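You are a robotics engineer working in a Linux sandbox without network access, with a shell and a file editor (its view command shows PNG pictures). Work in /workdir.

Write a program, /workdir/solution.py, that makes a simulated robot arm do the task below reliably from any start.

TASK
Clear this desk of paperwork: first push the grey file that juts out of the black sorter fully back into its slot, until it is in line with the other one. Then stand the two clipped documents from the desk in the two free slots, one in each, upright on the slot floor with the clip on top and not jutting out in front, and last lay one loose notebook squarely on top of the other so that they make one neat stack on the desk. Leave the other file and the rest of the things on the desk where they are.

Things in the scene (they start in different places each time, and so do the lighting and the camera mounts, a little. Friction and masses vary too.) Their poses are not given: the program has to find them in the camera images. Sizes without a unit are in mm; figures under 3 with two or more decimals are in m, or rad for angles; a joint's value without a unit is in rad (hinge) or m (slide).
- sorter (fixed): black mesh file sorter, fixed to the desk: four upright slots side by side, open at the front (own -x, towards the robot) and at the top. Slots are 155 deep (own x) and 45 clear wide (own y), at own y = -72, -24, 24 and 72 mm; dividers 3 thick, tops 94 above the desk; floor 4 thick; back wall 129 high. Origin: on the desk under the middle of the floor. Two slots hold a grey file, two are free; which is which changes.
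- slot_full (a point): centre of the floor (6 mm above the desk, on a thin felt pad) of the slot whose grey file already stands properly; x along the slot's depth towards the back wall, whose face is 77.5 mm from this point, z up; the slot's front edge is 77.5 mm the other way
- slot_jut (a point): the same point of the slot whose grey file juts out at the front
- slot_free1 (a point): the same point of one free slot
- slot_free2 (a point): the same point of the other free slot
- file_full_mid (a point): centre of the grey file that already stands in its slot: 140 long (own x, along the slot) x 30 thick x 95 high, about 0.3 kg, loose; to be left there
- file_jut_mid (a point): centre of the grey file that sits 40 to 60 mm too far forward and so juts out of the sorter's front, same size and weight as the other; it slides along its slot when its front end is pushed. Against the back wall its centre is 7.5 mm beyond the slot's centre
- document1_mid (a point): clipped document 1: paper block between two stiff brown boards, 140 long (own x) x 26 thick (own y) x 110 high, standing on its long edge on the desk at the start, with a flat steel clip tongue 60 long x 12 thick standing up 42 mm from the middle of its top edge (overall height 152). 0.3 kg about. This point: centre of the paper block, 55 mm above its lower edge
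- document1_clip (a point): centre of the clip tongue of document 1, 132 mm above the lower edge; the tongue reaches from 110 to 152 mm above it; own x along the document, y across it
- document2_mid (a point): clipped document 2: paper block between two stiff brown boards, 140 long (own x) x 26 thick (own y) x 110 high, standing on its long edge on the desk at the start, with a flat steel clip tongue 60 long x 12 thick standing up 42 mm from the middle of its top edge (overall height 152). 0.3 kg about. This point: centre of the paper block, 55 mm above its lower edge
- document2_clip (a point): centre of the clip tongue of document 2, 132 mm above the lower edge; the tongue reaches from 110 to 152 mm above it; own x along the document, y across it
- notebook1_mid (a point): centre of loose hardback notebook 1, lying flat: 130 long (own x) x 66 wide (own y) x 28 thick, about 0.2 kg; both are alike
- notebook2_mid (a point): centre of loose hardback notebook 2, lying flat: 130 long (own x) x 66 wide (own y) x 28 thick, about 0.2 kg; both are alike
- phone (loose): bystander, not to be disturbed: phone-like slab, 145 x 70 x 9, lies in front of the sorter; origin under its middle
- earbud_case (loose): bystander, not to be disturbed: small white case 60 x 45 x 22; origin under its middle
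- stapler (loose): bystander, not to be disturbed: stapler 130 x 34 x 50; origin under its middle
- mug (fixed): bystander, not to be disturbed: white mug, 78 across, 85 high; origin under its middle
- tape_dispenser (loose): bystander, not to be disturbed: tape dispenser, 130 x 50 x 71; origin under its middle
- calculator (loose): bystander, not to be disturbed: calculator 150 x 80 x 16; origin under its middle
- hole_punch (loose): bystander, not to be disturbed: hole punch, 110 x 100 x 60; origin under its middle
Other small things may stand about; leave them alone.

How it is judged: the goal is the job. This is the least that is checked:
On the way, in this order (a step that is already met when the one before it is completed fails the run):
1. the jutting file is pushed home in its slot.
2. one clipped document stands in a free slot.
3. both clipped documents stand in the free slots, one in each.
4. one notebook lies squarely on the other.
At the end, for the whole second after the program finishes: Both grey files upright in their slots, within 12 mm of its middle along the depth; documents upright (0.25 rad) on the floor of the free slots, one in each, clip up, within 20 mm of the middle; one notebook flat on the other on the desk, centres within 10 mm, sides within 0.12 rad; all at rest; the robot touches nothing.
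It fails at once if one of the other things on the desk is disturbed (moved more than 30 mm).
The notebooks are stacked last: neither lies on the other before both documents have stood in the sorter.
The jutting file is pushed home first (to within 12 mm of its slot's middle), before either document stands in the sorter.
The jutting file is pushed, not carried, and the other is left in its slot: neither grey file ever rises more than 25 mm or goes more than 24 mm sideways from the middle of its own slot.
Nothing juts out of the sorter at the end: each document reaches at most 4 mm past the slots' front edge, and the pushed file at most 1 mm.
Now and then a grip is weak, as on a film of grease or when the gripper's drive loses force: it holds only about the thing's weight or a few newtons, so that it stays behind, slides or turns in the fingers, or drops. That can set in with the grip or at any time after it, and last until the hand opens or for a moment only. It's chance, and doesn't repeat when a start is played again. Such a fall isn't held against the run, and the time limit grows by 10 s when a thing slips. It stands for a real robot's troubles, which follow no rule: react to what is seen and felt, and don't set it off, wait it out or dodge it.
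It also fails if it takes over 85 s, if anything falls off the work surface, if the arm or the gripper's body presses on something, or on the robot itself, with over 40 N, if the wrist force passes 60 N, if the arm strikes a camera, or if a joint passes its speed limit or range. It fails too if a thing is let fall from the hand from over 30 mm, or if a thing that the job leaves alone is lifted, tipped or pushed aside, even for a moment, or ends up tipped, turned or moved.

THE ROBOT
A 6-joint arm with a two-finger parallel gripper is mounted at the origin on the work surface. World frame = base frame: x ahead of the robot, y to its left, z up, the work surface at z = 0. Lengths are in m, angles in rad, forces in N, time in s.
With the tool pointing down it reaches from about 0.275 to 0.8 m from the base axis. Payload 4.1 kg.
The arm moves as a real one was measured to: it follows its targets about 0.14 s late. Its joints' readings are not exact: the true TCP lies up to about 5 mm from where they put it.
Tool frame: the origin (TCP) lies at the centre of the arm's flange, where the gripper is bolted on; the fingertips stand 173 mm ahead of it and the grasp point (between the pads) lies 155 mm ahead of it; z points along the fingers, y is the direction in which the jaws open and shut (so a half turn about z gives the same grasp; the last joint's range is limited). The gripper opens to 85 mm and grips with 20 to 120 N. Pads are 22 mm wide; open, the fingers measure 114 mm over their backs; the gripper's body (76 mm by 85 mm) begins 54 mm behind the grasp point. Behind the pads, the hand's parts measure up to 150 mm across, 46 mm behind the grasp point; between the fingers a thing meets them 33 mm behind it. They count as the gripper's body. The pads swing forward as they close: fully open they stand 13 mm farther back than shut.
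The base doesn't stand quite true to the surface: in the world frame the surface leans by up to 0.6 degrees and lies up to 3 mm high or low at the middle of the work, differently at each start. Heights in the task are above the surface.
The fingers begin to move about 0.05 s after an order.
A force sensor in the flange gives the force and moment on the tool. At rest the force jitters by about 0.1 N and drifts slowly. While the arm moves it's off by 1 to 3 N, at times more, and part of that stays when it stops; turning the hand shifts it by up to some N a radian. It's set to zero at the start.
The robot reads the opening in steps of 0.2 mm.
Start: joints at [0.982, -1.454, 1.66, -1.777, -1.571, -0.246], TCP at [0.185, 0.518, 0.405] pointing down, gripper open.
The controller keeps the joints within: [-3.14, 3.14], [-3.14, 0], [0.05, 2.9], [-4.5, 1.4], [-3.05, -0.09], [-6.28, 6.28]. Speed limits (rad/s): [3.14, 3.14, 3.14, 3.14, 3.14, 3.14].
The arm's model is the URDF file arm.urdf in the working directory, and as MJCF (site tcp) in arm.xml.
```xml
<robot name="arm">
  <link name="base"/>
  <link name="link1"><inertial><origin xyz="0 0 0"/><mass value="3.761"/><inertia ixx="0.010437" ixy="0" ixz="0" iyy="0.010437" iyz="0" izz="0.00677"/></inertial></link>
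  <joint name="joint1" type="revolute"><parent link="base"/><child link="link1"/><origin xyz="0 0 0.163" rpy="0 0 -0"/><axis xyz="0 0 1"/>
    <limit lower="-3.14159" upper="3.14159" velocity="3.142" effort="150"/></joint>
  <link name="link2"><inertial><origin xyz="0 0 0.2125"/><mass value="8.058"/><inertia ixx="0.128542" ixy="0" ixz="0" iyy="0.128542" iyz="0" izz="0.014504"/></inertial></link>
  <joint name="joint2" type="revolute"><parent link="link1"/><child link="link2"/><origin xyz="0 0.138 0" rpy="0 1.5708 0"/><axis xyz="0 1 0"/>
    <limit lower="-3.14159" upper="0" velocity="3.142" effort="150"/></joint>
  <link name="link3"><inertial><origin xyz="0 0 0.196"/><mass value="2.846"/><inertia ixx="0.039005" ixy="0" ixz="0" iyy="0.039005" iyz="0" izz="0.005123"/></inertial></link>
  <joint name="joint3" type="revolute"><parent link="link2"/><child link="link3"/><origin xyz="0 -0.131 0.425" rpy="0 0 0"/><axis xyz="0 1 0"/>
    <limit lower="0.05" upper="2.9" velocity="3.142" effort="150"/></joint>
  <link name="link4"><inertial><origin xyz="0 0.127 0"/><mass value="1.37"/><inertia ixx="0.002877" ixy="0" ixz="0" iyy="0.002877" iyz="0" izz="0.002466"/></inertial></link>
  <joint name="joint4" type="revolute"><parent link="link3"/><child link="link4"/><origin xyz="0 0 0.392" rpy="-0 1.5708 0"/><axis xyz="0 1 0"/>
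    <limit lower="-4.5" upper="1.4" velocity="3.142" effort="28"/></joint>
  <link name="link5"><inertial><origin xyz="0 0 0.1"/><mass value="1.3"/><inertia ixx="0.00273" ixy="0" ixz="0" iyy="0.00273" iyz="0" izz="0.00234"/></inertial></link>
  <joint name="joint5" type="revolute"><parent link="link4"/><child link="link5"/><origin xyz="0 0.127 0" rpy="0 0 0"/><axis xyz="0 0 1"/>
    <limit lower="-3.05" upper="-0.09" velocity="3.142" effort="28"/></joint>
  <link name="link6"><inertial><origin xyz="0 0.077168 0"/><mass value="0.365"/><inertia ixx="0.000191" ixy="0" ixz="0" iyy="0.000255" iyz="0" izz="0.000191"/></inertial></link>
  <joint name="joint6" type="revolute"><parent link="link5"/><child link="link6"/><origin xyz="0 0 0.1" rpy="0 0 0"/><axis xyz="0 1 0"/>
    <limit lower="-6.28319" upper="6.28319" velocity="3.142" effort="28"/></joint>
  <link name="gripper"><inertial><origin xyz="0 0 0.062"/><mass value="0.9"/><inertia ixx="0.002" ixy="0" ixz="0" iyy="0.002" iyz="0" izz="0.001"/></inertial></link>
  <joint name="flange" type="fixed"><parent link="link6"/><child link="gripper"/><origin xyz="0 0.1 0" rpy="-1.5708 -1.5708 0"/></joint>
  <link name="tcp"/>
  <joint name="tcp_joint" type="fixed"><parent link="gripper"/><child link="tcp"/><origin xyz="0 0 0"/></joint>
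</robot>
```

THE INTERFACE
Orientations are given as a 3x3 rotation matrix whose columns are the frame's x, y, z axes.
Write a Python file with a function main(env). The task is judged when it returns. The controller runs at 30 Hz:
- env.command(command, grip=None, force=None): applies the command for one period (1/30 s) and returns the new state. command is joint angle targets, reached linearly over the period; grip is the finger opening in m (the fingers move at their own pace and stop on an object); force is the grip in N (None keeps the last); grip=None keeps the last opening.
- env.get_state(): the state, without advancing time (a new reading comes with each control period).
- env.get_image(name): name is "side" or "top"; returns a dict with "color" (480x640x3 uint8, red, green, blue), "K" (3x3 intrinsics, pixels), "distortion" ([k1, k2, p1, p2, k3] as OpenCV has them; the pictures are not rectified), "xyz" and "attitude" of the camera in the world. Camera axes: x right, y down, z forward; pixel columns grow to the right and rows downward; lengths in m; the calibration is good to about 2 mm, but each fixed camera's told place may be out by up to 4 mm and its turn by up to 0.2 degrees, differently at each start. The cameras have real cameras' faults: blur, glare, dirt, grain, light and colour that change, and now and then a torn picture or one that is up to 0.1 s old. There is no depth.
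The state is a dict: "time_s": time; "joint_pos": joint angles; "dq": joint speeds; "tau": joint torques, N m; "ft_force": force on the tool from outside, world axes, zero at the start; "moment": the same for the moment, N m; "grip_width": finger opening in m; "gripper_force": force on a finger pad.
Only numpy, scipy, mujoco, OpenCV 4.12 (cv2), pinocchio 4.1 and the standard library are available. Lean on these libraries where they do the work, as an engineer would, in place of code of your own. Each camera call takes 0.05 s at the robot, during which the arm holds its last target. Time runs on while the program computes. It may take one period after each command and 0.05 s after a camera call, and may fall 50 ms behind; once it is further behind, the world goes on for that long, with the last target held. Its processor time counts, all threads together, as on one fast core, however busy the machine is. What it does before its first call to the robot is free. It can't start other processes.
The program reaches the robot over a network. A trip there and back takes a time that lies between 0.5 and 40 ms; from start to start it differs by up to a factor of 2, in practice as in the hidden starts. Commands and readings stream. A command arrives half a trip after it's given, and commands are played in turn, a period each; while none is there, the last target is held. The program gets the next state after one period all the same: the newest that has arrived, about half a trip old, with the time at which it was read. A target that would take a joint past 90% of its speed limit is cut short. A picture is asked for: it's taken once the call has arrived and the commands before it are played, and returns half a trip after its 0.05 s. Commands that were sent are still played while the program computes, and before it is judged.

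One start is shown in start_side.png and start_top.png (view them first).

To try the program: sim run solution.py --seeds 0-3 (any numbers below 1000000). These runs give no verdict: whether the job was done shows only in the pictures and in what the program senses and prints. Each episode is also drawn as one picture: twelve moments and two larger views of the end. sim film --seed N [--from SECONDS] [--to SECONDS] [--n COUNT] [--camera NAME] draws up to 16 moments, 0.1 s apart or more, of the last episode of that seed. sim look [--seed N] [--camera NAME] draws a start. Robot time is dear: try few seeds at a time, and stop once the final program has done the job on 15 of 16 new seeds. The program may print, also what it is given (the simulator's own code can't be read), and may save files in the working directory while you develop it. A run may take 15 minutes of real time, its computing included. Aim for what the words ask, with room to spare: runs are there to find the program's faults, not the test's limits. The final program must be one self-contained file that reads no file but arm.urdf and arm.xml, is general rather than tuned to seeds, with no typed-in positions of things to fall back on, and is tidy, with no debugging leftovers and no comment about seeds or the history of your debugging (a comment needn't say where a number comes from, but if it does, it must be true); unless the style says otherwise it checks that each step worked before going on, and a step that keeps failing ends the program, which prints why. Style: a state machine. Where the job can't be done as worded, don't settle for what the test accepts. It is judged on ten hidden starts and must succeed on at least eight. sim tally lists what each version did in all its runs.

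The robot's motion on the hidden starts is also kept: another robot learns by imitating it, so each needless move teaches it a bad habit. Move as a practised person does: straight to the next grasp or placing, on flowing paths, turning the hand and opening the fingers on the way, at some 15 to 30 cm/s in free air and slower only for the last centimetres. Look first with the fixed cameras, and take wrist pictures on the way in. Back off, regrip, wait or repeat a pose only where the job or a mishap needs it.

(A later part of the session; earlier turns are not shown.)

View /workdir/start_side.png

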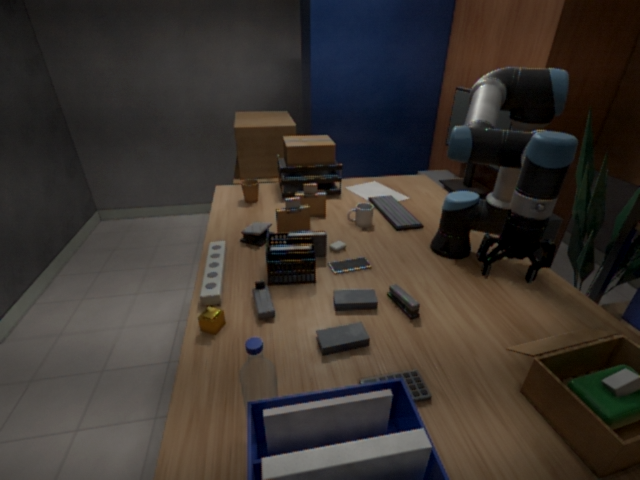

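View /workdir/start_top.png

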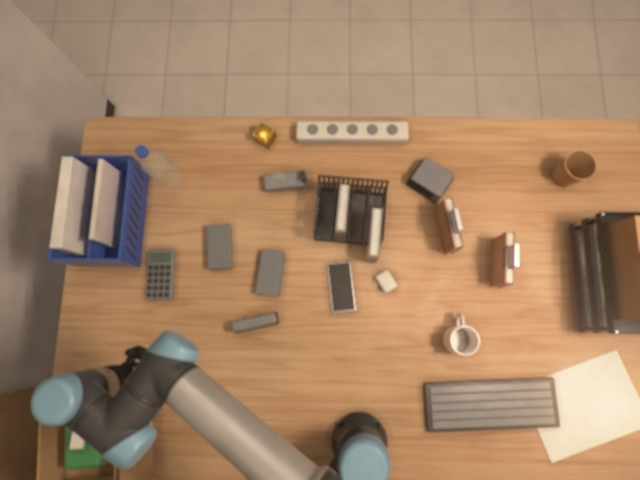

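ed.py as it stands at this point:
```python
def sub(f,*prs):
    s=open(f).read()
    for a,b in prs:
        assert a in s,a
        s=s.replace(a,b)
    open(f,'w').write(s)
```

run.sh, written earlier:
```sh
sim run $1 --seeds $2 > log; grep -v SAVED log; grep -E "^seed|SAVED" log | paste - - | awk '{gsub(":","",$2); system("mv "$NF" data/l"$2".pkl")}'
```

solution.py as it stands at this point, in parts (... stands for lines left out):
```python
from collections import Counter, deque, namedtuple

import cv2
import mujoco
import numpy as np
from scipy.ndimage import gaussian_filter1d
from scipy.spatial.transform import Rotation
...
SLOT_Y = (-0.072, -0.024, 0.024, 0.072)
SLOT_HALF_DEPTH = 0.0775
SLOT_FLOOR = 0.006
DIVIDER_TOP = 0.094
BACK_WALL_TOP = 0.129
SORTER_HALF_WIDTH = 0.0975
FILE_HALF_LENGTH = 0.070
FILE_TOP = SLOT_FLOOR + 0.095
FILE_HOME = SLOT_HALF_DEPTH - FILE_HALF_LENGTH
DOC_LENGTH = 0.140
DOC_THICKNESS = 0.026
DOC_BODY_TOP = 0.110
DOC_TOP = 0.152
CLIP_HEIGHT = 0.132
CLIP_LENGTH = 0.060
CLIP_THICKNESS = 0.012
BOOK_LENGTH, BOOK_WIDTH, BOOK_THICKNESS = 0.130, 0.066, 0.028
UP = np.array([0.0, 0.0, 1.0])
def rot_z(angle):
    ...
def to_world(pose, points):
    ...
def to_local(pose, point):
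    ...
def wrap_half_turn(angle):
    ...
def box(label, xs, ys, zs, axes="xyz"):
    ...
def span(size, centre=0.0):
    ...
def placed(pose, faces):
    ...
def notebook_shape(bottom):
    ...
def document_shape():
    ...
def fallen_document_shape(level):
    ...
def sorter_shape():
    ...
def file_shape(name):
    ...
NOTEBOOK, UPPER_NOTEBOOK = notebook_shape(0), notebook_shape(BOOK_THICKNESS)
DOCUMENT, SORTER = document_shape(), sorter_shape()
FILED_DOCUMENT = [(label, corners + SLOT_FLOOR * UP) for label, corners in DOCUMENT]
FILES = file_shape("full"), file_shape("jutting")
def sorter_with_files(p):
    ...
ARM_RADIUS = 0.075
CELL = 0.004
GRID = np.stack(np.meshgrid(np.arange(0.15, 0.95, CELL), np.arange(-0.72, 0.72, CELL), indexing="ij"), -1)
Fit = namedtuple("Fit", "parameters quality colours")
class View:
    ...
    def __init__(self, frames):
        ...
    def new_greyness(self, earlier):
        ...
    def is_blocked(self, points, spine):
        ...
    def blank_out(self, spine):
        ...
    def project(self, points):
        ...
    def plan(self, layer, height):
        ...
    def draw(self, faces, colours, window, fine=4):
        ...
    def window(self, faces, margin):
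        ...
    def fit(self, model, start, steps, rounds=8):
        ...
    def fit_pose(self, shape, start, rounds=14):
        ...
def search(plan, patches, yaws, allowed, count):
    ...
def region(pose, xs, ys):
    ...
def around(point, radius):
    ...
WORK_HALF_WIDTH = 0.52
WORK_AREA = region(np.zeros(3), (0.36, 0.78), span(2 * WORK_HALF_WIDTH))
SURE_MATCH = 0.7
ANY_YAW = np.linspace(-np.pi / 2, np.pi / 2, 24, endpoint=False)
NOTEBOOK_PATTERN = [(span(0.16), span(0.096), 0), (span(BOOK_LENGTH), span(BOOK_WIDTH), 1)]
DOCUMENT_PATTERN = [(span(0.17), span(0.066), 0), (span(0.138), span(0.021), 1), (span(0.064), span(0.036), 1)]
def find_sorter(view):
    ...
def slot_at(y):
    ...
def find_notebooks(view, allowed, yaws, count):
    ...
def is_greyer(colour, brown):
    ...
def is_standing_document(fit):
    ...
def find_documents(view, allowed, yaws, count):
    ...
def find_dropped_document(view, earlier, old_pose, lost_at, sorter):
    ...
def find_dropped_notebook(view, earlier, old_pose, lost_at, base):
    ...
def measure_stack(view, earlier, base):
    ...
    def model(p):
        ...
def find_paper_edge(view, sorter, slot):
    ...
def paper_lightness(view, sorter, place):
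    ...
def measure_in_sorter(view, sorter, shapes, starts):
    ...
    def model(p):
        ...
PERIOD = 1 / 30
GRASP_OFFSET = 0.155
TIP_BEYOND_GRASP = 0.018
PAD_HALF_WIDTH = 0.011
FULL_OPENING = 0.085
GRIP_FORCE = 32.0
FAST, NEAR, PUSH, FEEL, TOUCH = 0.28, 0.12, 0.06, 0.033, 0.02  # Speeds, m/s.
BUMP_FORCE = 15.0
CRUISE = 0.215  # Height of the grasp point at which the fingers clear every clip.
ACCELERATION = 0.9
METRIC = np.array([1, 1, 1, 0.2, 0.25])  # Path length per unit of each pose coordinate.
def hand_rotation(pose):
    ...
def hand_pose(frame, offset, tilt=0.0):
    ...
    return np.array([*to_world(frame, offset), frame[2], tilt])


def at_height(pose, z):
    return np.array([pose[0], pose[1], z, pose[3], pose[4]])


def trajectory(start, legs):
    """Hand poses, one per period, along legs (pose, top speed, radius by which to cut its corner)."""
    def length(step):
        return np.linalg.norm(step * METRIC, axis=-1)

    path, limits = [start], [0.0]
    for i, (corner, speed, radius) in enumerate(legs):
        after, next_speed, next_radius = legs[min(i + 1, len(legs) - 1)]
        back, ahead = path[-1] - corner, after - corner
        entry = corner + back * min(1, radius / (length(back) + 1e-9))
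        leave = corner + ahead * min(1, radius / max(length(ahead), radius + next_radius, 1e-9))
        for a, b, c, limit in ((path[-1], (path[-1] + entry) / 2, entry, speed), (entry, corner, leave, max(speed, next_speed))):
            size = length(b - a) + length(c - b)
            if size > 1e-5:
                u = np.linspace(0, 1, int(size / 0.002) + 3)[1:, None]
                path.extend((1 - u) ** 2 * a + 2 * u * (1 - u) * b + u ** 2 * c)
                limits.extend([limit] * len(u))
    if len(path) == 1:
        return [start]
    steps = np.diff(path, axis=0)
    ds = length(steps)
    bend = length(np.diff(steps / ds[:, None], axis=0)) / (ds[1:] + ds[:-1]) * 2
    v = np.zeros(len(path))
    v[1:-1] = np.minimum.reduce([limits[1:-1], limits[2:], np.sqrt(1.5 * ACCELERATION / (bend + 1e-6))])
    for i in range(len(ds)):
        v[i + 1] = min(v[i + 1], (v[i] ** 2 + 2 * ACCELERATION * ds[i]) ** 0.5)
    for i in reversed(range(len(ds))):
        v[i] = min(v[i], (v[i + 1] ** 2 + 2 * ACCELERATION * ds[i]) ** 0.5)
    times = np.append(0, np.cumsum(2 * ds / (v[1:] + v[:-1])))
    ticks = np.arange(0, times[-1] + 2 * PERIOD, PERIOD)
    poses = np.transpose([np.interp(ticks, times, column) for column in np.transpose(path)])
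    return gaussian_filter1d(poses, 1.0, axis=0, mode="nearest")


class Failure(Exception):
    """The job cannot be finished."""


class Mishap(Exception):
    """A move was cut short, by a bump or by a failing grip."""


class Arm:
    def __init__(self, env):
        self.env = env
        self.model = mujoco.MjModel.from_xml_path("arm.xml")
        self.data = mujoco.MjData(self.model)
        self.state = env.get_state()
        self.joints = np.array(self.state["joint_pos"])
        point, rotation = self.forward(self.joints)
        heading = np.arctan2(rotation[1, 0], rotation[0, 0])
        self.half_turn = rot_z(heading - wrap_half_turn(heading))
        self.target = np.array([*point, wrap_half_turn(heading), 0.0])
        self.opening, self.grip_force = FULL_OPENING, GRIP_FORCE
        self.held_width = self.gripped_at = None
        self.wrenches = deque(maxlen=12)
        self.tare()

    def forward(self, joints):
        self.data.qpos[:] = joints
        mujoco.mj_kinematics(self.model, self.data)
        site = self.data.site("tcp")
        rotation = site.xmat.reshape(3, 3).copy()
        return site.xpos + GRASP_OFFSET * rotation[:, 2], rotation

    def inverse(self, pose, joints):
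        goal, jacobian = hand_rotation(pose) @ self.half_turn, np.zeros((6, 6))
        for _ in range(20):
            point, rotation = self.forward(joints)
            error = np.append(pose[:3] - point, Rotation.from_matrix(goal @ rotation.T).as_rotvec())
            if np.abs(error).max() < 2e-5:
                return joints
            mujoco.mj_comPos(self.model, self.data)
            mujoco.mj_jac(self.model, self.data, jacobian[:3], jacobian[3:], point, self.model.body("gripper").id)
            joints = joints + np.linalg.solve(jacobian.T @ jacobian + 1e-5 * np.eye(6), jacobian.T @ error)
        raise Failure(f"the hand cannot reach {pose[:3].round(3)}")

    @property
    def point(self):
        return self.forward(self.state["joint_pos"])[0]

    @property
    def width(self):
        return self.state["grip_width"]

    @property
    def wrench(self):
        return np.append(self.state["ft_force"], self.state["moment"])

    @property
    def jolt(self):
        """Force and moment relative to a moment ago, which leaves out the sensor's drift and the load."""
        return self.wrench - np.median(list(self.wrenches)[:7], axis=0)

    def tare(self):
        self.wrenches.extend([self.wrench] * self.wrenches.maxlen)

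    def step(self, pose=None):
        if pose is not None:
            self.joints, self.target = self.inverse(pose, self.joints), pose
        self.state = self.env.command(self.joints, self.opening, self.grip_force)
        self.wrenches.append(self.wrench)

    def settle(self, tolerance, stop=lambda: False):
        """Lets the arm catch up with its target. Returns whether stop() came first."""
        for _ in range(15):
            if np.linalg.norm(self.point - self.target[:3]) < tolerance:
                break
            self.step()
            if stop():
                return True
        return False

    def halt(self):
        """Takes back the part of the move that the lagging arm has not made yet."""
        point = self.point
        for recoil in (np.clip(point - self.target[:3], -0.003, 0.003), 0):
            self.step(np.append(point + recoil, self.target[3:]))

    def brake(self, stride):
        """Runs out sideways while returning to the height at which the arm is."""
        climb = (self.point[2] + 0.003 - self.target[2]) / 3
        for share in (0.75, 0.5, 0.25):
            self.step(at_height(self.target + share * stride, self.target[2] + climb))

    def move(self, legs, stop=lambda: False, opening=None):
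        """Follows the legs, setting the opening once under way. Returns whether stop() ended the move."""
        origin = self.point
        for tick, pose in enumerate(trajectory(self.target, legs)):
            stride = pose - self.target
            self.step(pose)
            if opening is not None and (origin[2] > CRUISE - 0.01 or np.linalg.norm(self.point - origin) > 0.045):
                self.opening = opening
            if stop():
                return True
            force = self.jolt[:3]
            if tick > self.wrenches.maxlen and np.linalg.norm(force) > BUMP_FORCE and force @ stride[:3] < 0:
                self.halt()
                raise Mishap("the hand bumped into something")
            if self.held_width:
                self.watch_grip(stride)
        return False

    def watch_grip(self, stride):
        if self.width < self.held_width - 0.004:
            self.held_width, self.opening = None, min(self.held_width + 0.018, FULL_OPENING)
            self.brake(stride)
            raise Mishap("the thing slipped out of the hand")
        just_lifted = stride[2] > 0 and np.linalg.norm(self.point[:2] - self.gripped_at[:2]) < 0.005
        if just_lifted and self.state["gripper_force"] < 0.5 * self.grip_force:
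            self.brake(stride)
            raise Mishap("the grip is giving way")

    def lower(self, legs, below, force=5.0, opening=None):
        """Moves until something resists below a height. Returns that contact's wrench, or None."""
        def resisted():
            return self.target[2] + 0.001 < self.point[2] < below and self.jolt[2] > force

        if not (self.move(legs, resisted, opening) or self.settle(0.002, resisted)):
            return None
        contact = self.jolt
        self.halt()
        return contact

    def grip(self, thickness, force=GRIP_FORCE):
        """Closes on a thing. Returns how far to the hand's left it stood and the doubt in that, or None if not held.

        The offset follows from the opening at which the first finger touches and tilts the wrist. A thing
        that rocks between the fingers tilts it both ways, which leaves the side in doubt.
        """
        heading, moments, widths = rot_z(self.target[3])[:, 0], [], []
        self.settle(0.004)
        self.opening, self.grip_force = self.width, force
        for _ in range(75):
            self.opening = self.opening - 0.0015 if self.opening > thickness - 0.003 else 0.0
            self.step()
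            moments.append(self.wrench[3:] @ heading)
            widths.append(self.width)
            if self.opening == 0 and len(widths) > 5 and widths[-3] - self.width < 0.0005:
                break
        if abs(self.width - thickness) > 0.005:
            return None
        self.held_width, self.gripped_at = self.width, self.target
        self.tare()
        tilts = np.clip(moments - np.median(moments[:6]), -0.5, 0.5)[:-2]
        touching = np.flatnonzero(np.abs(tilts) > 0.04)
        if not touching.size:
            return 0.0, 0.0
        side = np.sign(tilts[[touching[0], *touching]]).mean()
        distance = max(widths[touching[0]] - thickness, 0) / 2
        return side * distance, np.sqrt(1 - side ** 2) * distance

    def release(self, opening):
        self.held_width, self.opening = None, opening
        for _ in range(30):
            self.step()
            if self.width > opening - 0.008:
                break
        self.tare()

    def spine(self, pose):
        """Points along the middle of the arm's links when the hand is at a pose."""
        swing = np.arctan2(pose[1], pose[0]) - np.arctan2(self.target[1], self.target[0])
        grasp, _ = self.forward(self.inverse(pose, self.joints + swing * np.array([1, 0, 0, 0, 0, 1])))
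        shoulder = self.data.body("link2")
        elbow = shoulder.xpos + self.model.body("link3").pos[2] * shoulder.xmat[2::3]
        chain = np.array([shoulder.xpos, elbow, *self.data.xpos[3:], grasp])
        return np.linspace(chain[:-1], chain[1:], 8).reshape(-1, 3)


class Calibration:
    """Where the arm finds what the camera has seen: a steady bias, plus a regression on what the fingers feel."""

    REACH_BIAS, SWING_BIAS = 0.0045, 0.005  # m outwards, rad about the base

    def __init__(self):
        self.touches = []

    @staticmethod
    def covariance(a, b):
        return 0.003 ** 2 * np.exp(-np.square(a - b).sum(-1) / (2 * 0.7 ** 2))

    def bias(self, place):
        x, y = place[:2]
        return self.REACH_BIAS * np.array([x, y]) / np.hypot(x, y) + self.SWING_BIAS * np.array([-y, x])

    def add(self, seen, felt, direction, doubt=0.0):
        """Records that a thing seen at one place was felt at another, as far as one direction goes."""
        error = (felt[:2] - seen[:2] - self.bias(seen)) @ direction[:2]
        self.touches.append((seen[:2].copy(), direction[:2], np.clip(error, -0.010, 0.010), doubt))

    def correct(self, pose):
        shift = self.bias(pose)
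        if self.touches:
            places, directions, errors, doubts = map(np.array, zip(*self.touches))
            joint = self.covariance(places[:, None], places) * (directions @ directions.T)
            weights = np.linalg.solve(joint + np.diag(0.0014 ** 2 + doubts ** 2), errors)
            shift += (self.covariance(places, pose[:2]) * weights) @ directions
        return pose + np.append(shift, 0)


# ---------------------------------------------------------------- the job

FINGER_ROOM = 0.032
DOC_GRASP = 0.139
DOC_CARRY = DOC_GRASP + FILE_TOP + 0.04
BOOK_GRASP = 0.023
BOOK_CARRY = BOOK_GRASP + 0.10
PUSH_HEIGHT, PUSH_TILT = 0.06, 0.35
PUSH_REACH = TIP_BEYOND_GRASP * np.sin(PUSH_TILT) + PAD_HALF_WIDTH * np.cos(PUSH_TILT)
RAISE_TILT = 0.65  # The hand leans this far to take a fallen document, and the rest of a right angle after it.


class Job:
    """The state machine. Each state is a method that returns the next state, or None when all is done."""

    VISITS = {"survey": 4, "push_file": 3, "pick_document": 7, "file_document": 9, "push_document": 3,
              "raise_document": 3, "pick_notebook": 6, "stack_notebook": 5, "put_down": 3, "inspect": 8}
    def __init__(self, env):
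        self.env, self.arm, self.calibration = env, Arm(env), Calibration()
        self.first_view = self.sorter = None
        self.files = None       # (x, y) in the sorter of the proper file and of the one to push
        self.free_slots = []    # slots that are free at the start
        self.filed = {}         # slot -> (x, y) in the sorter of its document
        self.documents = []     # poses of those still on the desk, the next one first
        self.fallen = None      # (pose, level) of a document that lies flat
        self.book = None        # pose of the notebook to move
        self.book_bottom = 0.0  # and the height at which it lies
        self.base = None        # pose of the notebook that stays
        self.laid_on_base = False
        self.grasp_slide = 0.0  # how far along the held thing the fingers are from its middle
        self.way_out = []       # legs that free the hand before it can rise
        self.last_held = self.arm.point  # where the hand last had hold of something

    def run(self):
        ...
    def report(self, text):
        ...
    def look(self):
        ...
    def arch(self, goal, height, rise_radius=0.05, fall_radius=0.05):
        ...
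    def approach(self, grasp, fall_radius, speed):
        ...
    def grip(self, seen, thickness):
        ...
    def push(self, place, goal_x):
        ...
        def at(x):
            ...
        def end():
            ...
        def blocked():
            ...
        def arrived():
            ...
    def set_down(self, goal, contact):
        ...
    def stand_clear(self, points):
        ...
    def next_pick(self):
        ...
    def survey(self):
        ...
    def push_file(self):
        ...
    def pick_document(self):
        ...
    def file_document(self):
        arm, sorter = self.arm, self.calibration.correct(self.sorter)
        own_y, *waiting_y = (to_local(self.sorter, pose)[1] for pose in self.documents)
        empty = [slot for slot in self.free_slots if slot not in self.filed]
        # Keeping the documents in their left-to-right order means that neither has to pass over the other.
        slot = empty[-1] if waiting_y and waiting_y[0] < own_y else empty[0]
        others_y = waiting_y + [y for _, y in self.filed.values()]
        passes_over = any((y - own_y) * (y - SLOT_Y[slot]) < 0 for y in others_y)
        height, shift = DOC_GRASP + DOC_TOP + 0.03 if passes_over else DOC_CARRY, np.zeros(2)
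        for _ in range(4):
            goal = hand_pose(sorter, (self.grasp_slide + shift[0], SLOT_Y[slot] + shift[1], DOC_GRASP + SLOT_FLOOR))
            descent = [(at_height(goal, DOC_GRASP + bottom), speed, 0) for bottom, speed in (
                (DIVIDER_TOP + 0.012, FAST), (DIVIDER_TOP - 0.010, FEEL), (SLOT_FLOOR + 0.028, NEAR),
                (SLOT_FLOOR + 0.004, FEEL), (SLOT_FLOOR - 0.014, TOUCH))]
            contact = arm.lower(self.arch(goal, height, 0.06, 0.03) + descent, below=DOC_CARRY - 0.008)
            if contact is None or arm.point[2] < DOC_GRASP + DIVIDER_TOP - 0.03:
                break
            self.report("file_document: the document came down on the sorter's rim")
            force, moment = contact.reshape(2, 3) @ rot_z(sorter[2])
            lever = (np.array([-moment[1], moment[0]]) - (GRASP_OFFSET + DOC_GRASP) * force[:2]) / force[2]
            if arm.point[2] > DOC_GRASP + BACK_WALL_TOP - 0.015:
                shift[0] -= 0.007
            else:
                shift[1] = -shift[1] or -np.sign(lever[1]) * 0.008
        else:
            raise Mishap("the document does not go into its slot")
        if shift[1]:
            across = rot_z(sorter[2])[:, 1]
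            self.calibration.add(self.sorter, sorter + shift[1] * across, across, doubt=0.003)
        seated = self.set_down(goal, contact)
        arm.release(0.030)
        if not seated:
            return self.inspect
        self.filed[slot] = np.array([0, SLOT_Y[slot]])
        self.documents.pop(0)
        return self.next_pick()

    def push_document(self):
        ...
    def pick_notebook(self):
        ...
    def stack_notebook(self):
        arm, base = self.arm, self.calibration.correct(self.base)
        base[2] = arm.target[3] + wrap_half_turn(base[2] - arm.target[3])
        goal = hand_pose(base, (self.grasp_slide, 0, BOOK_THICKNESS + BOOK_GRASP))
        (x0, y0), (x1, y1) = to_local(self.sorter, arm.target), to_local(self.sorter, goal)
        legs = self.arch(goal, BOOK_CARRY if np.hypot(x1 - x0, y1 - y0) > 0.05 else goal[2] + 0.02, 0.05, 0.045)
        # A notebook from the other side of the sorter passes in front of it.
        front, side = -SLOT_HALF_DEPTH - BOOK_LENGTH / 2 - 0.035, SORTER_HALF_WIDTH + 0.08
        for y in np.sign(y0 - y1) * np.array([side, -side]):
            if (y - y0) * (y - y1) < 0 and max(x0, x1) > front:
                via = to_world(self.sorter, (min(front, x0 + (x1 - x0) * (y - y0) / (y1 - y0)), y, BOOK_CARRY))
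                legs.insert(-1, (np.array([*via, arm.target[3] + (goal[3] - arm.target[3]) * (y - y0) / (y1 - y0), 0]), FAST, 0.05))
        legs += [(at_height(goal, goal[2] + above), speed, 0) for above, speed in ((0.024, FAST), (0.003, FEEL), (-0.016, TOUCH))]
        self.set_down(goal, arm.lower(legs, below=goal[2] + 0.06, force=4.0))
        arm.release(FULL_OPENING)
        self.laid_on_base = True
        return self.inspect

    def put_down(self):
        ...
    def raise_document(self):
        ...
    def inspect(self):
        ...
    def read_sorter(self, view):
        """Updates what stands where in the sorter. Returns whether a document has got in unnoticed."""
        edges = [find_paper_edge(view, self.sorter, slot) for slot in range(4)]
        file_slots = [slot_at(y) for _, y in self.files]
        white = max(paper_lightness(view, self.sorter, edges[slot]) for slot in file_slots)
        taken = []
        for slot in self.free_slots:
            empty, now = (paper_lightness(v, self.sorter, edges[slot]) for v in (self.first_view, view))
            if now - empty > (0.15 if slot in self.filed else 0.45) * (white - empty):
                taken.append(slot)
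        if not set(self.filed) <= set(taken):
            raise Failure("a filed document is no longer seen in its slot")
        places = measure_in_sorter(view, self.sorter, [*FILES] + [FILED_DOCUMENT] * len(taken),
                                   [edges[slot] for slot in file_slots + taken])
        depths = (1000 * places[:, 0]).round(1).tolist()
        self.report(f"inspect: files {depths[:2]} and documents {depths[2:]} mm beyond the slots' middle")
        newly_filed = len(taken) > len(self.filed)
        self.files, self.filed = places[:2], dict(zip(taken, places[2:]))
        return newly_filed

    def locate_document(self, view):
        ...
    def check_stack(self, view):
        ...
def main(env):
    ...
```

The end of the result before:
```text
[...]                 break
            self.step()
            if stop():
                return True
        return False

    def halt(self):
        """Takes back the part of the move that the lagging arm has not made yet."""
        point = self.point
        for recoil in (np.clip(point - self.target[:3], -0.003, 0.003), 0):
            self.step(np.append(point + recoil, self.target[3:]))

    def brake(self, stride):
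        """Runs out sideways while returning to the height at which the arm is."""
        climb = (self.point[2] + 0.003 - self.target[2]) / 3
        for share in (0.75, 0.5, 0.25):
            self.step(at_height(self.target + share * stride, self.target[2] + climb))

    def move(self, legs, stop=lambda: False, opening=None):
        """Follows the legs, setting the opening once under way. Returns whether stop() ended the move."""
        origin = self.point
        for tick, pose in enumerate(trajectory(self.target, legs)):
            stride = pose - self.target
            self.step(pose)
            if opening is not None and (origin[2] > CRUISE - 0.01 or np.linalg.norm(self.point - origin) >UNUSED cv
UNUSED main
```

```bash
cd /workdir; f=$(sim film --seed 304 --from 24.9 --to 25.8 --n 9 --camera side | awk '{print $2}'); cp $f pics/z.png; awk 'length>120{print FILENAME":"FNR": "$0}' vis.py arm.py job.py
```

View /workdir/pics/z.png

```text
vis.py:214:         ramps = np.dstack([np.ones((height, width)), *np.meshgrid(np.linspace(-1, 1, width), np.linspace(-1, 1, height))])
vis.py:235:                 change = (self.draw(model(p + step), palette, window) - self.draw(model(p - step), palette, window))[near] / 2
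vis.py:310:     files = [file for _, file in search(view.plan(view.lightness, FILE_TOP), pattern, pose[2] + np.linspace(-0.16, 0.16, 9),
vis.py:346:     doubtful = found[len(poses):] + search(view.plan(view.lightness, DOC_BODY_TOP / 2), outline, yaws, allowed, count + 2)
vis.py:367:     for level, allowed in ((0.0, ~region(sorter, span(0.19), span(0.23))), (FILE_TOP, region(sorter, span(0.26), span(0.34)))):
vis.py:386:     for layer, allowed in ((view.greyness, around(old_pose, 0.10)), (view.new_greyness(earlier), around(lost_at, 0.20))):
vis.py:416:     ends = region(sorter, span(0.124, place[0]), span(0.010, place[1])) & ~region(sorter, span(0.084, place[0]), span(1))
arm.py:44:         for a, b, c, limit in ((path[-1], (path[-1] + entry) / 2, entry, speed), (entry, corner, leave, max(speed, next_speed))):
job.py:71:         return self.arch(grasp, CRUISE, 0.05, fall_radius) + [(at_height(grasp, grasp[2] + 0.024), FAST, 0), (grasp, speed, 0)]
job.py:254:                 legs.insert(-1, (np.array([*via, arm.target[3] + (goal[3] - arm.target[3]) * (y - y0) / (y1 - y0), 0]), FAST, 0.05))
job.py:255:         legs += [(at_height(goal, goal[2] + above), speed, 0) for above, speed in ((0.024, FAST), (0.003, FEEL), (-0.016, TOUCH))]
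job.py:264:         legs = self.arch(home, arm.target[2] + 0.02, 0.01, 0.03) if np.linalg.norm(home[:2] - arm.target[:2]) > 0.04 else []
job.py:295:         descent = [(at_height(goal, goal[2] + above), speed, 0) for above, speed in ((0.025, FAST), (0.005, FEEL), (-0.02, TOUCH))]
```

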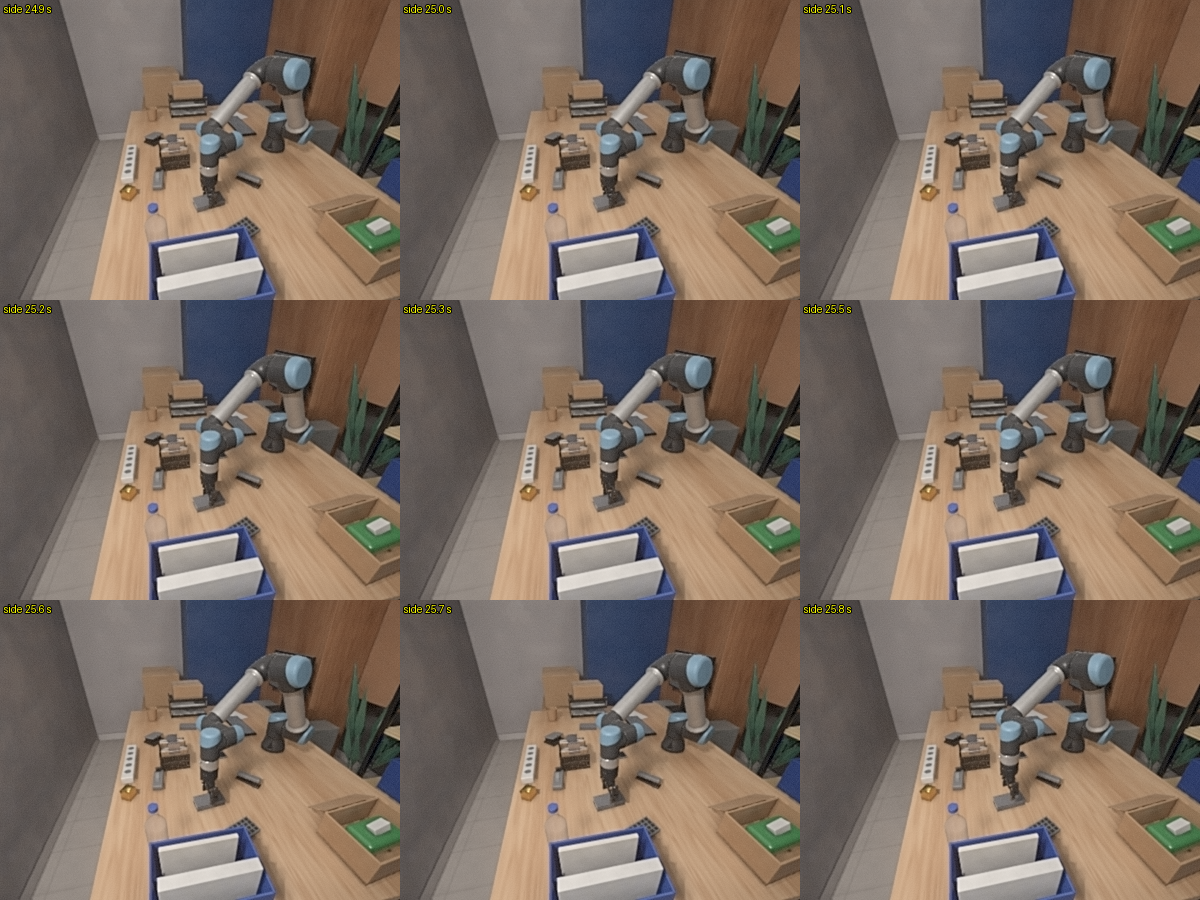

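```bash
cd /workdir; python3 - <<'E'
from ed import sub
sub('arm.py',('''"""Runs out sideways while returning to the height at which the arm is."""
        climb = (self.point[2] + 0.003 - self.target[2]) / 3''','''"""Runs out sideways, and keeps the arm from sinking any further."""
        climb = max(self.point[2] + 0.003 - self.target[2], 0) / 3'''),
('''        for a, b, c, limit in ((path[-1], (path[-1] + entry) / 2, entry, speed), (entry, corner, leave, max(speed, next_speed))):
''','''        straight = path[-1], (path[-1] + entry) / 2, entry, speed
        curve = entry, corner, leave, max(speed, next_speed)
        for a, b, c, limit in (straight, curve):
'''),
("def trajectory(",'''def descent(goal, *stages):
    """Legs straight down over a goal, through stages (height above the goal, speed down to there)."""
    return [(at_height(goal, goal[2] + above), speed, 0) for above, speed in stages]


def trajectory('''))
sub('job.py',("[(at_height(grasp, grasp[2] + 0.024), FAST, 0), (grasp, speed, 0)]","descent(grasp, (0.024, FAST), (0, speed))"),
("                legs.insert(-1, (np.array([*via, arm.target[3] + (goal[3] - arm.target[3]) * (y - y0) / (y1 - y0), 0]), FAST, 0.05))","                legs.insert(-1, (np.array([*via, arm.target[3] + share * (goal[3] - arm.target[3]), 0]), FAST, 0.05))"),
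("                via = to_world(self.sorter, (min(front, x0 + (x1 - x0) * (y - y0) / (y1 - y0)),","                share = (y - y0) / (y1 - y0)\n                via = to_world(self.sorter, (min(front, x0 + share * (x1 - x0)),"),
("[(at_height(goal, goal[2] + above), speed, 0) for above, speed in ((0.024, FAST), (0.003, FEEL), (-0.016, TOUCH))]","descent(goal, (0.024, FAST), (0.003, FEEL), (-0.016, TOUCH))"),
('''        descent = [(at_height(goal, goal[2] + above), speed, 0) for above, speed in ((0.025, FAST), (0.005, FEEL), (-0.02, TOUCH))]
        arm.lower(self.arch(goal, DOC_CARRY + 0.02) + descent, below''','''        legs = self.arch(goal, DOC_CARRY + 0.02) + descent(goal, (0.025, FAST), (0.005, FEEL), (-0.02, TOUCH))
        arm.lower(legs, below'''),
('''            descent = [(at_height(goal, DOC_GRASP + bottom), speed, 0) for bottom, speed in (
                (DIVIDER_TOP + 0.012, FAST), (DIVIDER_TOP - 0.010, FEEL), (SLOT_FLOOR + 0.028, NEAR),
                (SLOT_FLOOR + 0.004, FEEL), (SLOT_FLOOR - 0.014, TOUCH))]
            contact = arm.lower(self.arch(goal, height, 0.06, 0.03) + descent, below''','''            rim = DIVIDER_TOP - SLOT_FLOOR
            legs = self.arch(goal, height, 0.06, 0.03) + descent(
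                goal, (rim + 0.012, FAST), (rim - 0.010, FEEL), (0.028, NEAR), (0.004, FEEL), (-0.014, TOUCH))
            contact = arm.lower(legs, below'''),
('''        legs = self.arch(home, arm.target[2] + 0.02, 0.01, 0.03) if np.linalg.norm(home[:2] - arm.target[:2]) > 0.04 else []
        legs += [(at_height(home, np.clip(arm.target[2], home[2], home[2] + 0.03)), NEAR, 0), (home, FEEL, 0)]
        arm.lower(legs, below=home[2] + 0.04, force=8.0)
''','''        arm.settle(0.003)
        is_away = np.linalg.norm(home[:2] - arm.target[:2]) > 0.04
        legs = self.arch(home, arm.target[2] + 0.02, 0.01, 0.03) if is_away else []
        legs += descent(home, (np.clip(arm.target[2] - home[2], 0, 0.04), NEAR), (0, FEEL))
        arm.lower(legs, below=home[2] + 0.06)
'''),
("self.arm.point  # where the hand last had hold of something","self.arm.point  # where the hand last held something"),
('''        edges = [find_paper''','''        edges = [find_paper'''))
sub('vis.py',("from collections",'''"""Clears the desk: pushes the jutting file home, files both documents, and stacks the notebooks.

Things are located by fitting box models to the top camera's picture. What the fingers then feel corrects
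the remaining error between camera and arm. The steps are the states of the class Job.
"""

from collections'''),
("        ramps = np.dstack([np.ones((height, width)), *np.meshgrid(","        ramps = np.dstack([np.ones((height, width)),\n                           *np.meshgrid("),
("                change = (self.draw(model(p + step), palette, window) - self.draw(model(p - step), palette, window))[near] / 2\n","                ahead, behind = (self.draw(model(q), palette, window)[near] for q in (p + step, p - step))\n                change = (ahead - behind) / 2\n"),
('''    files = [file for _, file in search(view.plan(view.lightness, FILE_TOP), pattern, pose[2] + np.linspace(-0.16, 0.16, 9),
                                        region(pose, (-0.09, 0.04), span(0.20)), 2)]''','''    yaws, slots = pose[2] + np.linspace(-0.16, 0.16, 9), region(pose, (-0.09, 0.04), span(0.20))
    files = [file for _, file in search(view.plan(view.lightness, FILE_TOP), pattern, yaws, slots, 2)]'''),
("    doubtful = found[len(poses):] + search(view.plan(view.lightness, DOC_BODY_TOP / 2), outline, yaws, allowed, count + 2)","    dark_patches = search(view.plan(view.lightness, DOC_BODY_TOP / 2), outline, yaws, allowed, count + 2)\n    doubtful = found[len(poses):] + dark_patches"),
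("    for level, allowed in ((0.0, ~region(sorter, span(0.19), span(0.23))), (FILE_TOP, region(sorter, span(0.26), span(0.34)))):","    on_desk, on_sorter = ~region(sorter, span(0.19), span(0.23)), region(sorter, span(0.26), span(0.34))\n    for level, allowed in ((0.0, on_desk), (FILE_TOP, on_sorter)):"),
("around(old_pose, 0.10)), (view.new","around(old_pose, 0.10)),\n                           (view.new"),
("    ends = region(sorter, span(0.124, place[0]), span(0.010, place[1])) & ~region(sorter, span(0.084, place[0]), span(1))","    x, y = place\n    ends = region(sorter, span(0.124, x), span(0.010, y)) & ~region(sorter, span(0.084, x), span(0.02, y))"))
E
cat vis.py arm.py job.py > solution.py; awk 'length>120' solution.py; cat solution.py inj2.py logw.py > dev.py; bash run.sh dev.py 304 | grep -v drawn
```

```text
seed 304: ran (40.78 s, 0.76 s of it while the program computed)
  peaks (forces smoothed over 0.04 s; joint_speed as a share of its limit): {'wrist_N': 16.09, 'joint_speed': 0.32}
  printed:
      9.6 s  file_document: the grip is giving way
     28.2 s  stack_notebook: the grip is giving way
     30.1 s  stack_notebook: the grip is giving way
     38.9 s  inspect: files [-0.4, -0.4] and documents [0.3, -0.6] mm beyond the slots' middle
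     38.9 s  inspect: the upper notebook is off by 4.3 mm and 0.002 rad
     38.9 s  done
    survey@0 push_file@0 pick_document@153 file_document@254 put_down@268 pick_document@329 file_document@356 pick_document@474 file_document@570 pick_notebook@700 stack_notebook@818 put_down@826 pick_notebook@849 stack_notebook@868 put_down@882 pick_notebook@941 stack_notebook@960 inspect@1113
    touch [(-0.05, 0.3), (0.26, -1.3), (0.26, -1.4), (-0.26, -0.9), (0.4, -2.6), (0.4, -2.6), (0.4, -2.6)]
    pad-force dips [28.1]
1 run
```

```bash
cd /workdir; sed -i 's/"stack_notebook": 5, "put_down": 3/"stack_notebook": 6, "put_down": 5/' job.py; cat vis.py arm.py job.py > solution.py; md5sum solution.py; rm pics/*; sim run solution.py --seeds 400-403 | grep -v drawn; sim run solution.py --seeds 404-407 | grep -v drawn
```

```text
370f4fa3ad512139a48d3ab647f9734d  solution.py
seed 400: ran (31.66 s, 0.65 s of it while the program computed)
  peaks (forces smoothed over 0.04 s; joint_speed as a share of its limit): {'wrist_N': 14.26, 'joint_speed': 0.31}
  printed:
     29.9 s  inspect: files [-0.6, -1.4] and documents [0.6, -0.5] mm beyond the slots' middle
     29.9 s  inspect: the upper notebook is off by 0.9 mm and 0.006 rad
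     29.9 s  done
seed 401: ran (31.92 s, 0.82 s of it while the program computed)
  peaks (forces smoothed over 0.04 s; joint_speed as a share of its limit): {'wrist_N': 27.02, 'joint_speed': 0.31}
  printed:
     30.0 s  inspect: files [-0.7, -1.5] and documents [0.3, 0.4] mm beyond the slots' middle
     30.0 s  inspect: the upper notebook is off by 1.3 mm and 0.004 rad
     30.0 s  done
seed 402: ran (32.45 s, 0.77 s of it while the program computed)
  peaks (forces smoothed over 0.04 s; joint_speed as a share of its limit): {'wrist_N': 23.38, 'joint_speed': 0.32}
  printed:
     30.6 s  inspect: files [2.1, 1.5] and documents [0.6, -0.5] mm beyond the slots' middle
     30.6 s  inspect: the upper notebook is off by 1.6 mm and 0.012 rad
     30.6 s  done
seed 403: ran (30.74 s, 0.9 s of it while the program computed)
  peaks (forces smoothed over 0.04 s; joint_speed as a share of its limit): {'wrist_N': 18.35, 'joint_speed': 0.31}
  printed:
     28.9 s  inspect: files [-2.9, -2.6] and documents [-1.0, 0.1] mm beyond the slots' middle
     28.9 s  inspect: the upper notebook is off by 1.9 mm and 0.006 rad
     28.9 s  done
4 run
seed 404: ran (31.4 s, 0.72 s of it while the program computed)
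  peaks (forces smoothed over 0.04 s; joint_speed as a share of its limit): {'wrist_N': 23.34, 'joint_speed': 0.33}
  printed:
     29.6 s  inspect: files [1.7, 2.4] and documents [-0.3, -0.6] mm beyond the slots' middle
     29.6 s  inspect: the upper notebook is off by 3.3 mm and 0.007 rad
     29.6 s  done
seed 405: ran (30.72 s, 0.78 s of it while the program computed)
  peaks (forces smoothed over 0.04 s; joint_speed as a share of its limit): {'wrist_N': 17.73, 'joint_speed': 0.32}
  printed:
     28.9 s  inspect: files [0.8, -0.4] and documents [-1.8, 0.6] mm beyond the slots' middle
     28.9 s  inspect: the upper notebook is off by 1.7 mm and 0.009 rad
     28.9 s  done
seed 406: ran (33.02 s, 0.76 s of it while the program computed)
  peaks (forces smoothed over 0.04 s; joint_speed as a share of its limit): {'wrist_N': 22.73, 'joint_speed': 0.33}
  printed:
     31.2 s  inspect: files [-0.5, 0.3] and documents [2.1, 1.8] mm beyond the slots' middle
     31.2 s  inspect: the upper notebook is off by 0.4 mm and 0.006 rad
     31.2 s  done
seed 407: ran (30.55 s, 0.81 s of it while the program computed)
  peaks (forces smoothed over 0.04 s; joint_speed as a share of its limit): {'wrist_N': 21.15, 'joint_speed': 0.32}
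  printed:
     28.7 s  inspect: files [-0.4, 1.1] and documents [3.1, 3.0] mm beyond the slots' middle
     28.7 s  inspect: the upper notebook is off by 2.0 mm and 0.006 rad
     28.7 s  done
4 run
```

```bash
cd /workdir; sim run solution.py --seeds 408-411 | grep -v drawn; sim run solution.py --seeds 412-415 | grep -v drawn; sim tally; python3 -c "
import cv2,glob,numpy as np
F=sorted(glob.glob('pics/film_*_4??.png'),key=lambda f:f[-7:])
S=[cv2.resize(cv2.imread(f)[780:1030,110:520],None,fx=1.15,fy=1.15,interpolation=cv2.INTER_CUBIC) for f in F]; print(len(S))
cv2.imwrite('pics/z.png',np.vstack([np.hstack(S[i:i+4]) for i in range(0,16,4)]))"
```

View /workdir/pics/z.png

```text
seed 408: ran (32.79 s, 0.9 s of it while the program computed)
  peaks (forces smoothed over 0.04 s; joint_speed as a share of its limit): {'wrist_N': 18.44, 'joint_speed': 0.31}
  printed:
     30.9 s  inspect: files [-1.5, 0.7] and documents [1.6, 0.3] mm beyond the slots' middle
     30.9 s  inspect: the upper notebook is off by 2.9 mm and 0.010 rad
     30.9 s  done
seed 409: ran (30.91 s, 0.77 s of it while the program computed)
  peaks (forces smoothed over 0.04 s; joint_speed as a share of its limit): {'wrist_N': 18.87, 'joint_speed': 0.33}
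  printed:
     29.1 s  inspect: files [-0.3, -1.5] and documents [1.2, 0.9] mm beyond the slots' middle
     29.1 s  inspect: the upper notebook is off by 3.0 mm and 0.006 rad
     29.1 s  done
seed 410: ran (33.22 s, 0.72 s of it while the program computed)
  peaks (forces smoothed over 0.04 s; joint_speed as a share of its limit): {'wrist_N': 27.64, 'joint_speed': 0.31}
  printed:
     31.4 s  inspect: files [0.5, 0.3] and documents [1.3, 0.9] mm beyond the slots' middle
     31.4 s  inspect: the upper notebook is off by 4.3 mm and 0.003 rad
     31.4 s  done
seed 411: ran (34.88 s, 0.84 s of it while the program computed)
  peaks (forces smoothed over 0.04 s; joint_speed as a share of its limit): {'wrist_N': 31.06, 'joint_speed': 0.32}
  printed:
     25.9 s  stack_notebook: the grip is giving way
     33.1 s  inspect: files [-3.3, -2.1] and documents [2.9, 0.3] mm beyond the slots' middle
     33.1 s  inspect: the upper notebook is off by 3.9 mm and 0.010 rad
     33.1 s  done
4 run
seed 412: ran (31.93 s, 0.68 s of it while the program computed)
  peaks (forces smoothed over 0.04 s; joint_speed as a share of its limit): {'wrist_N': 20.6, 'joint_speed': 0.31}
  printed:
     30.1 s  inspect: files [0.2, -1.1] and documents [-0.5, -3.4] mm beyond the slots' middle
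     30.1 s  inspect: the upper notebook is off by 2.7 mm and 0.006 rad
     30.1 s  done
seed 413: ran (31.15 s, 1.13 s of it while the program computed)
  peaks (forces smoothed over 0.04 s; joint_speed as a share of its limit): {'wrist_N': 16.81, 'joint_speed': 0.33}
  printed:
     29.3 s  inspect: files [-1.1, -2.3] and documents [2.5, 2.5] mm beyond the slots' middle
     29.3 s  inspect: the upper notebook is off by 0.7 mm and 0.004 rad
     29.3 s  done
seed 414: ran (31.47 s, 0.73 s of it while the program computed)
  peaks (forces smoothed over 0.04 s; joint_speed as a share of its limit): {'wrist_N': 19.27, 'joint_speed': 0.33}
  printed:
     29.6 s  inspect: files [-0.5, -2.6] and documents [-0.2, 0.8] mm beyond the slots' middle
     29.6 s  inspect: the upper notebook is off by 1.6 mm and 0.003 rad
     29.6 s  done
seed 415: ran (32.12 s, 0.82 s of it while the program computed)
  peaks (forces smoothed over 0.04 s; joint_speed as a share of its limit): {'wrist_N': 19.52, 'joint_speed': 0.31}
  printed:
     30.3 s  inspect: files [-1.2, -0.2] and documents [-0.9, 0.1] mm beyond the slots' middle
     30.3 s  inspect: the upper notebook is off by 0.9 mm and 0.012 rad
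     30.3 s  done
4 run
versions 1-2: 18 runs
version 3, dev.py: 4 runs, on seeds 1-4; peak wrist force 23 N, highest fall 0 mm, largest shift of a thing to be left alone 0 mm
version 4, dev.py: 6 runs, on seeds 3-8; peak wrist force 28 N, highest fall 0 mm, largest shift of a thing to be left alone 0 mm
version 5, dev.py: 6 runs, on seeds 9-14; peak wrist force 67 N, highest fall 0 mm, largest shift of a thing to be left alone 3 mm
version 6, dev.py: 1 runs, on seeds 15; peak wrist force 44 N, highest fall 1 mm, largest shift of a thing to be left alone 0 mm
version 7, dev.py: 1 runs, on seeds 4; peak wrist force 2 N, highest fall 0 mm, largest shift of a thing to be left alone 1 mm
version 8, dev.py: 1 runs, on seeds 4; peak wrist force 24 N, highest fall 5 mm, largest shift of a thing to be left alone 1 mm
version 9, dev.py: 1 runs, on seeds 14; peak wrist force 36 N, highest fall 0 mm, largest shift of a thing to be left alone 0 mm
version 10, solution.py: 10 runs, on seeds 200-209; peak wrist force 29 N, highest fall 0 mm, largest shift of a thing to be left alone 0 mm
version 11, dev.py: 3 runs, on seeds 207-209; peak wrist force 23 N, highest fall 0 mm, largest shift of a thing to be left alone 0 mm
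version 12, solution.py: 6 runs, on seeds 300-305; peak wrist force 46 N, highest fall 0 mm, largest shift of a thing to be left alone 0 mm
version 13, dev.py: 1 runs, on seeds 304; peak wrist force 16 N, highest fall 0 mm, largest shift of a thing to be left alone 0 mm
version 14, solution.py as it stands: 16 runs, on seeds 400-415; peak wrist force 31 N, highest fall 0 mm, largest shift of a thing to be left alone 0 mm
16
```

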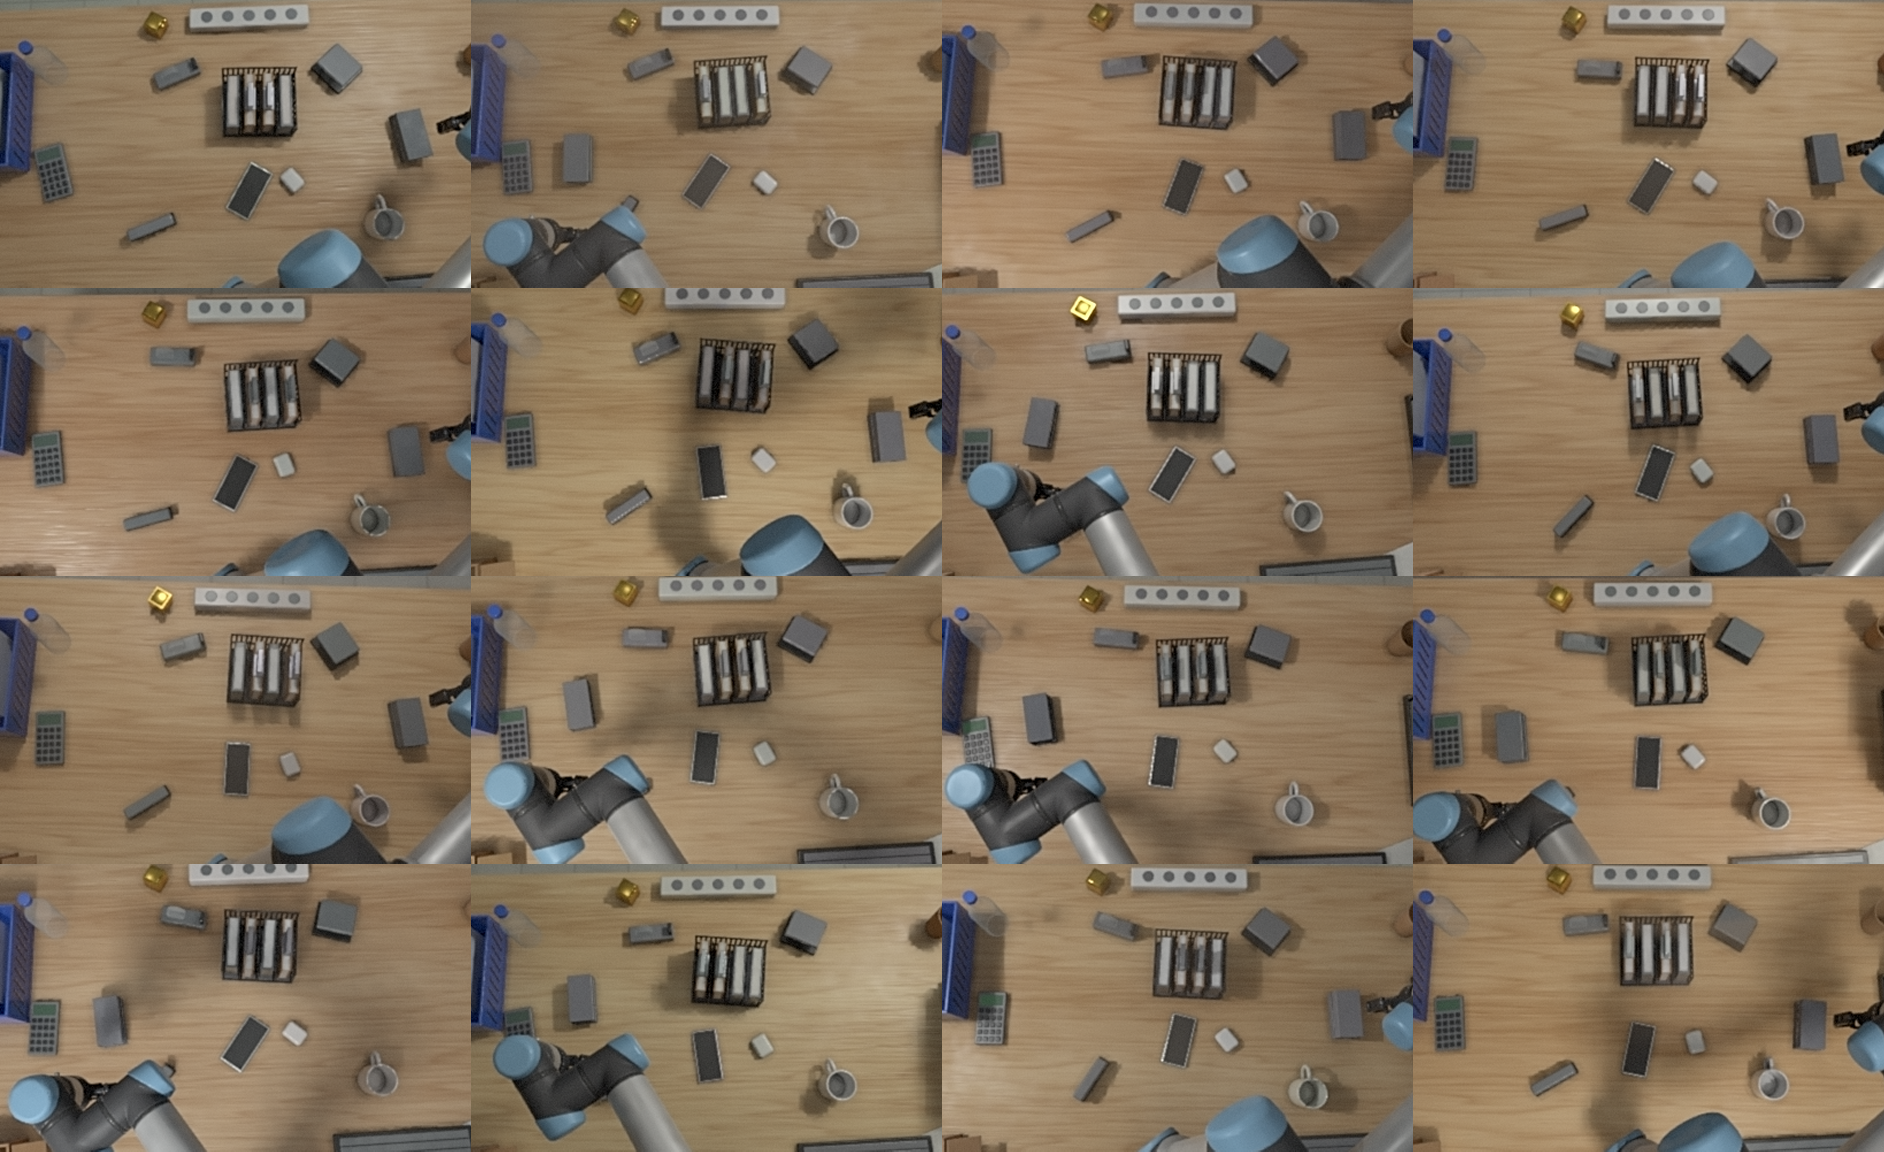

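```bash
cd /workdir; mkdir -p /tmp/scratch; mv an.py arm.py cal.py cap.py dev.py dump.py ed.py inj.py inj2.py job.py logw.py mont.py nb.py t1.py tv.py tv2.py tv3.py vis.py z.py run.sh log data /tmp/scratch/; rm -rf __pycache__; md5sum solution.py; wc -l solution.py; grep -niE "seed|debug|todo|open\(" solution.py; ls
```

```text
370f4fa3ad512139a48d3ab647f9734d  solution.py
1105 solution.py
arm.urdf
arm.xml
pics
solution.py
start_side.png
start_top.png
```

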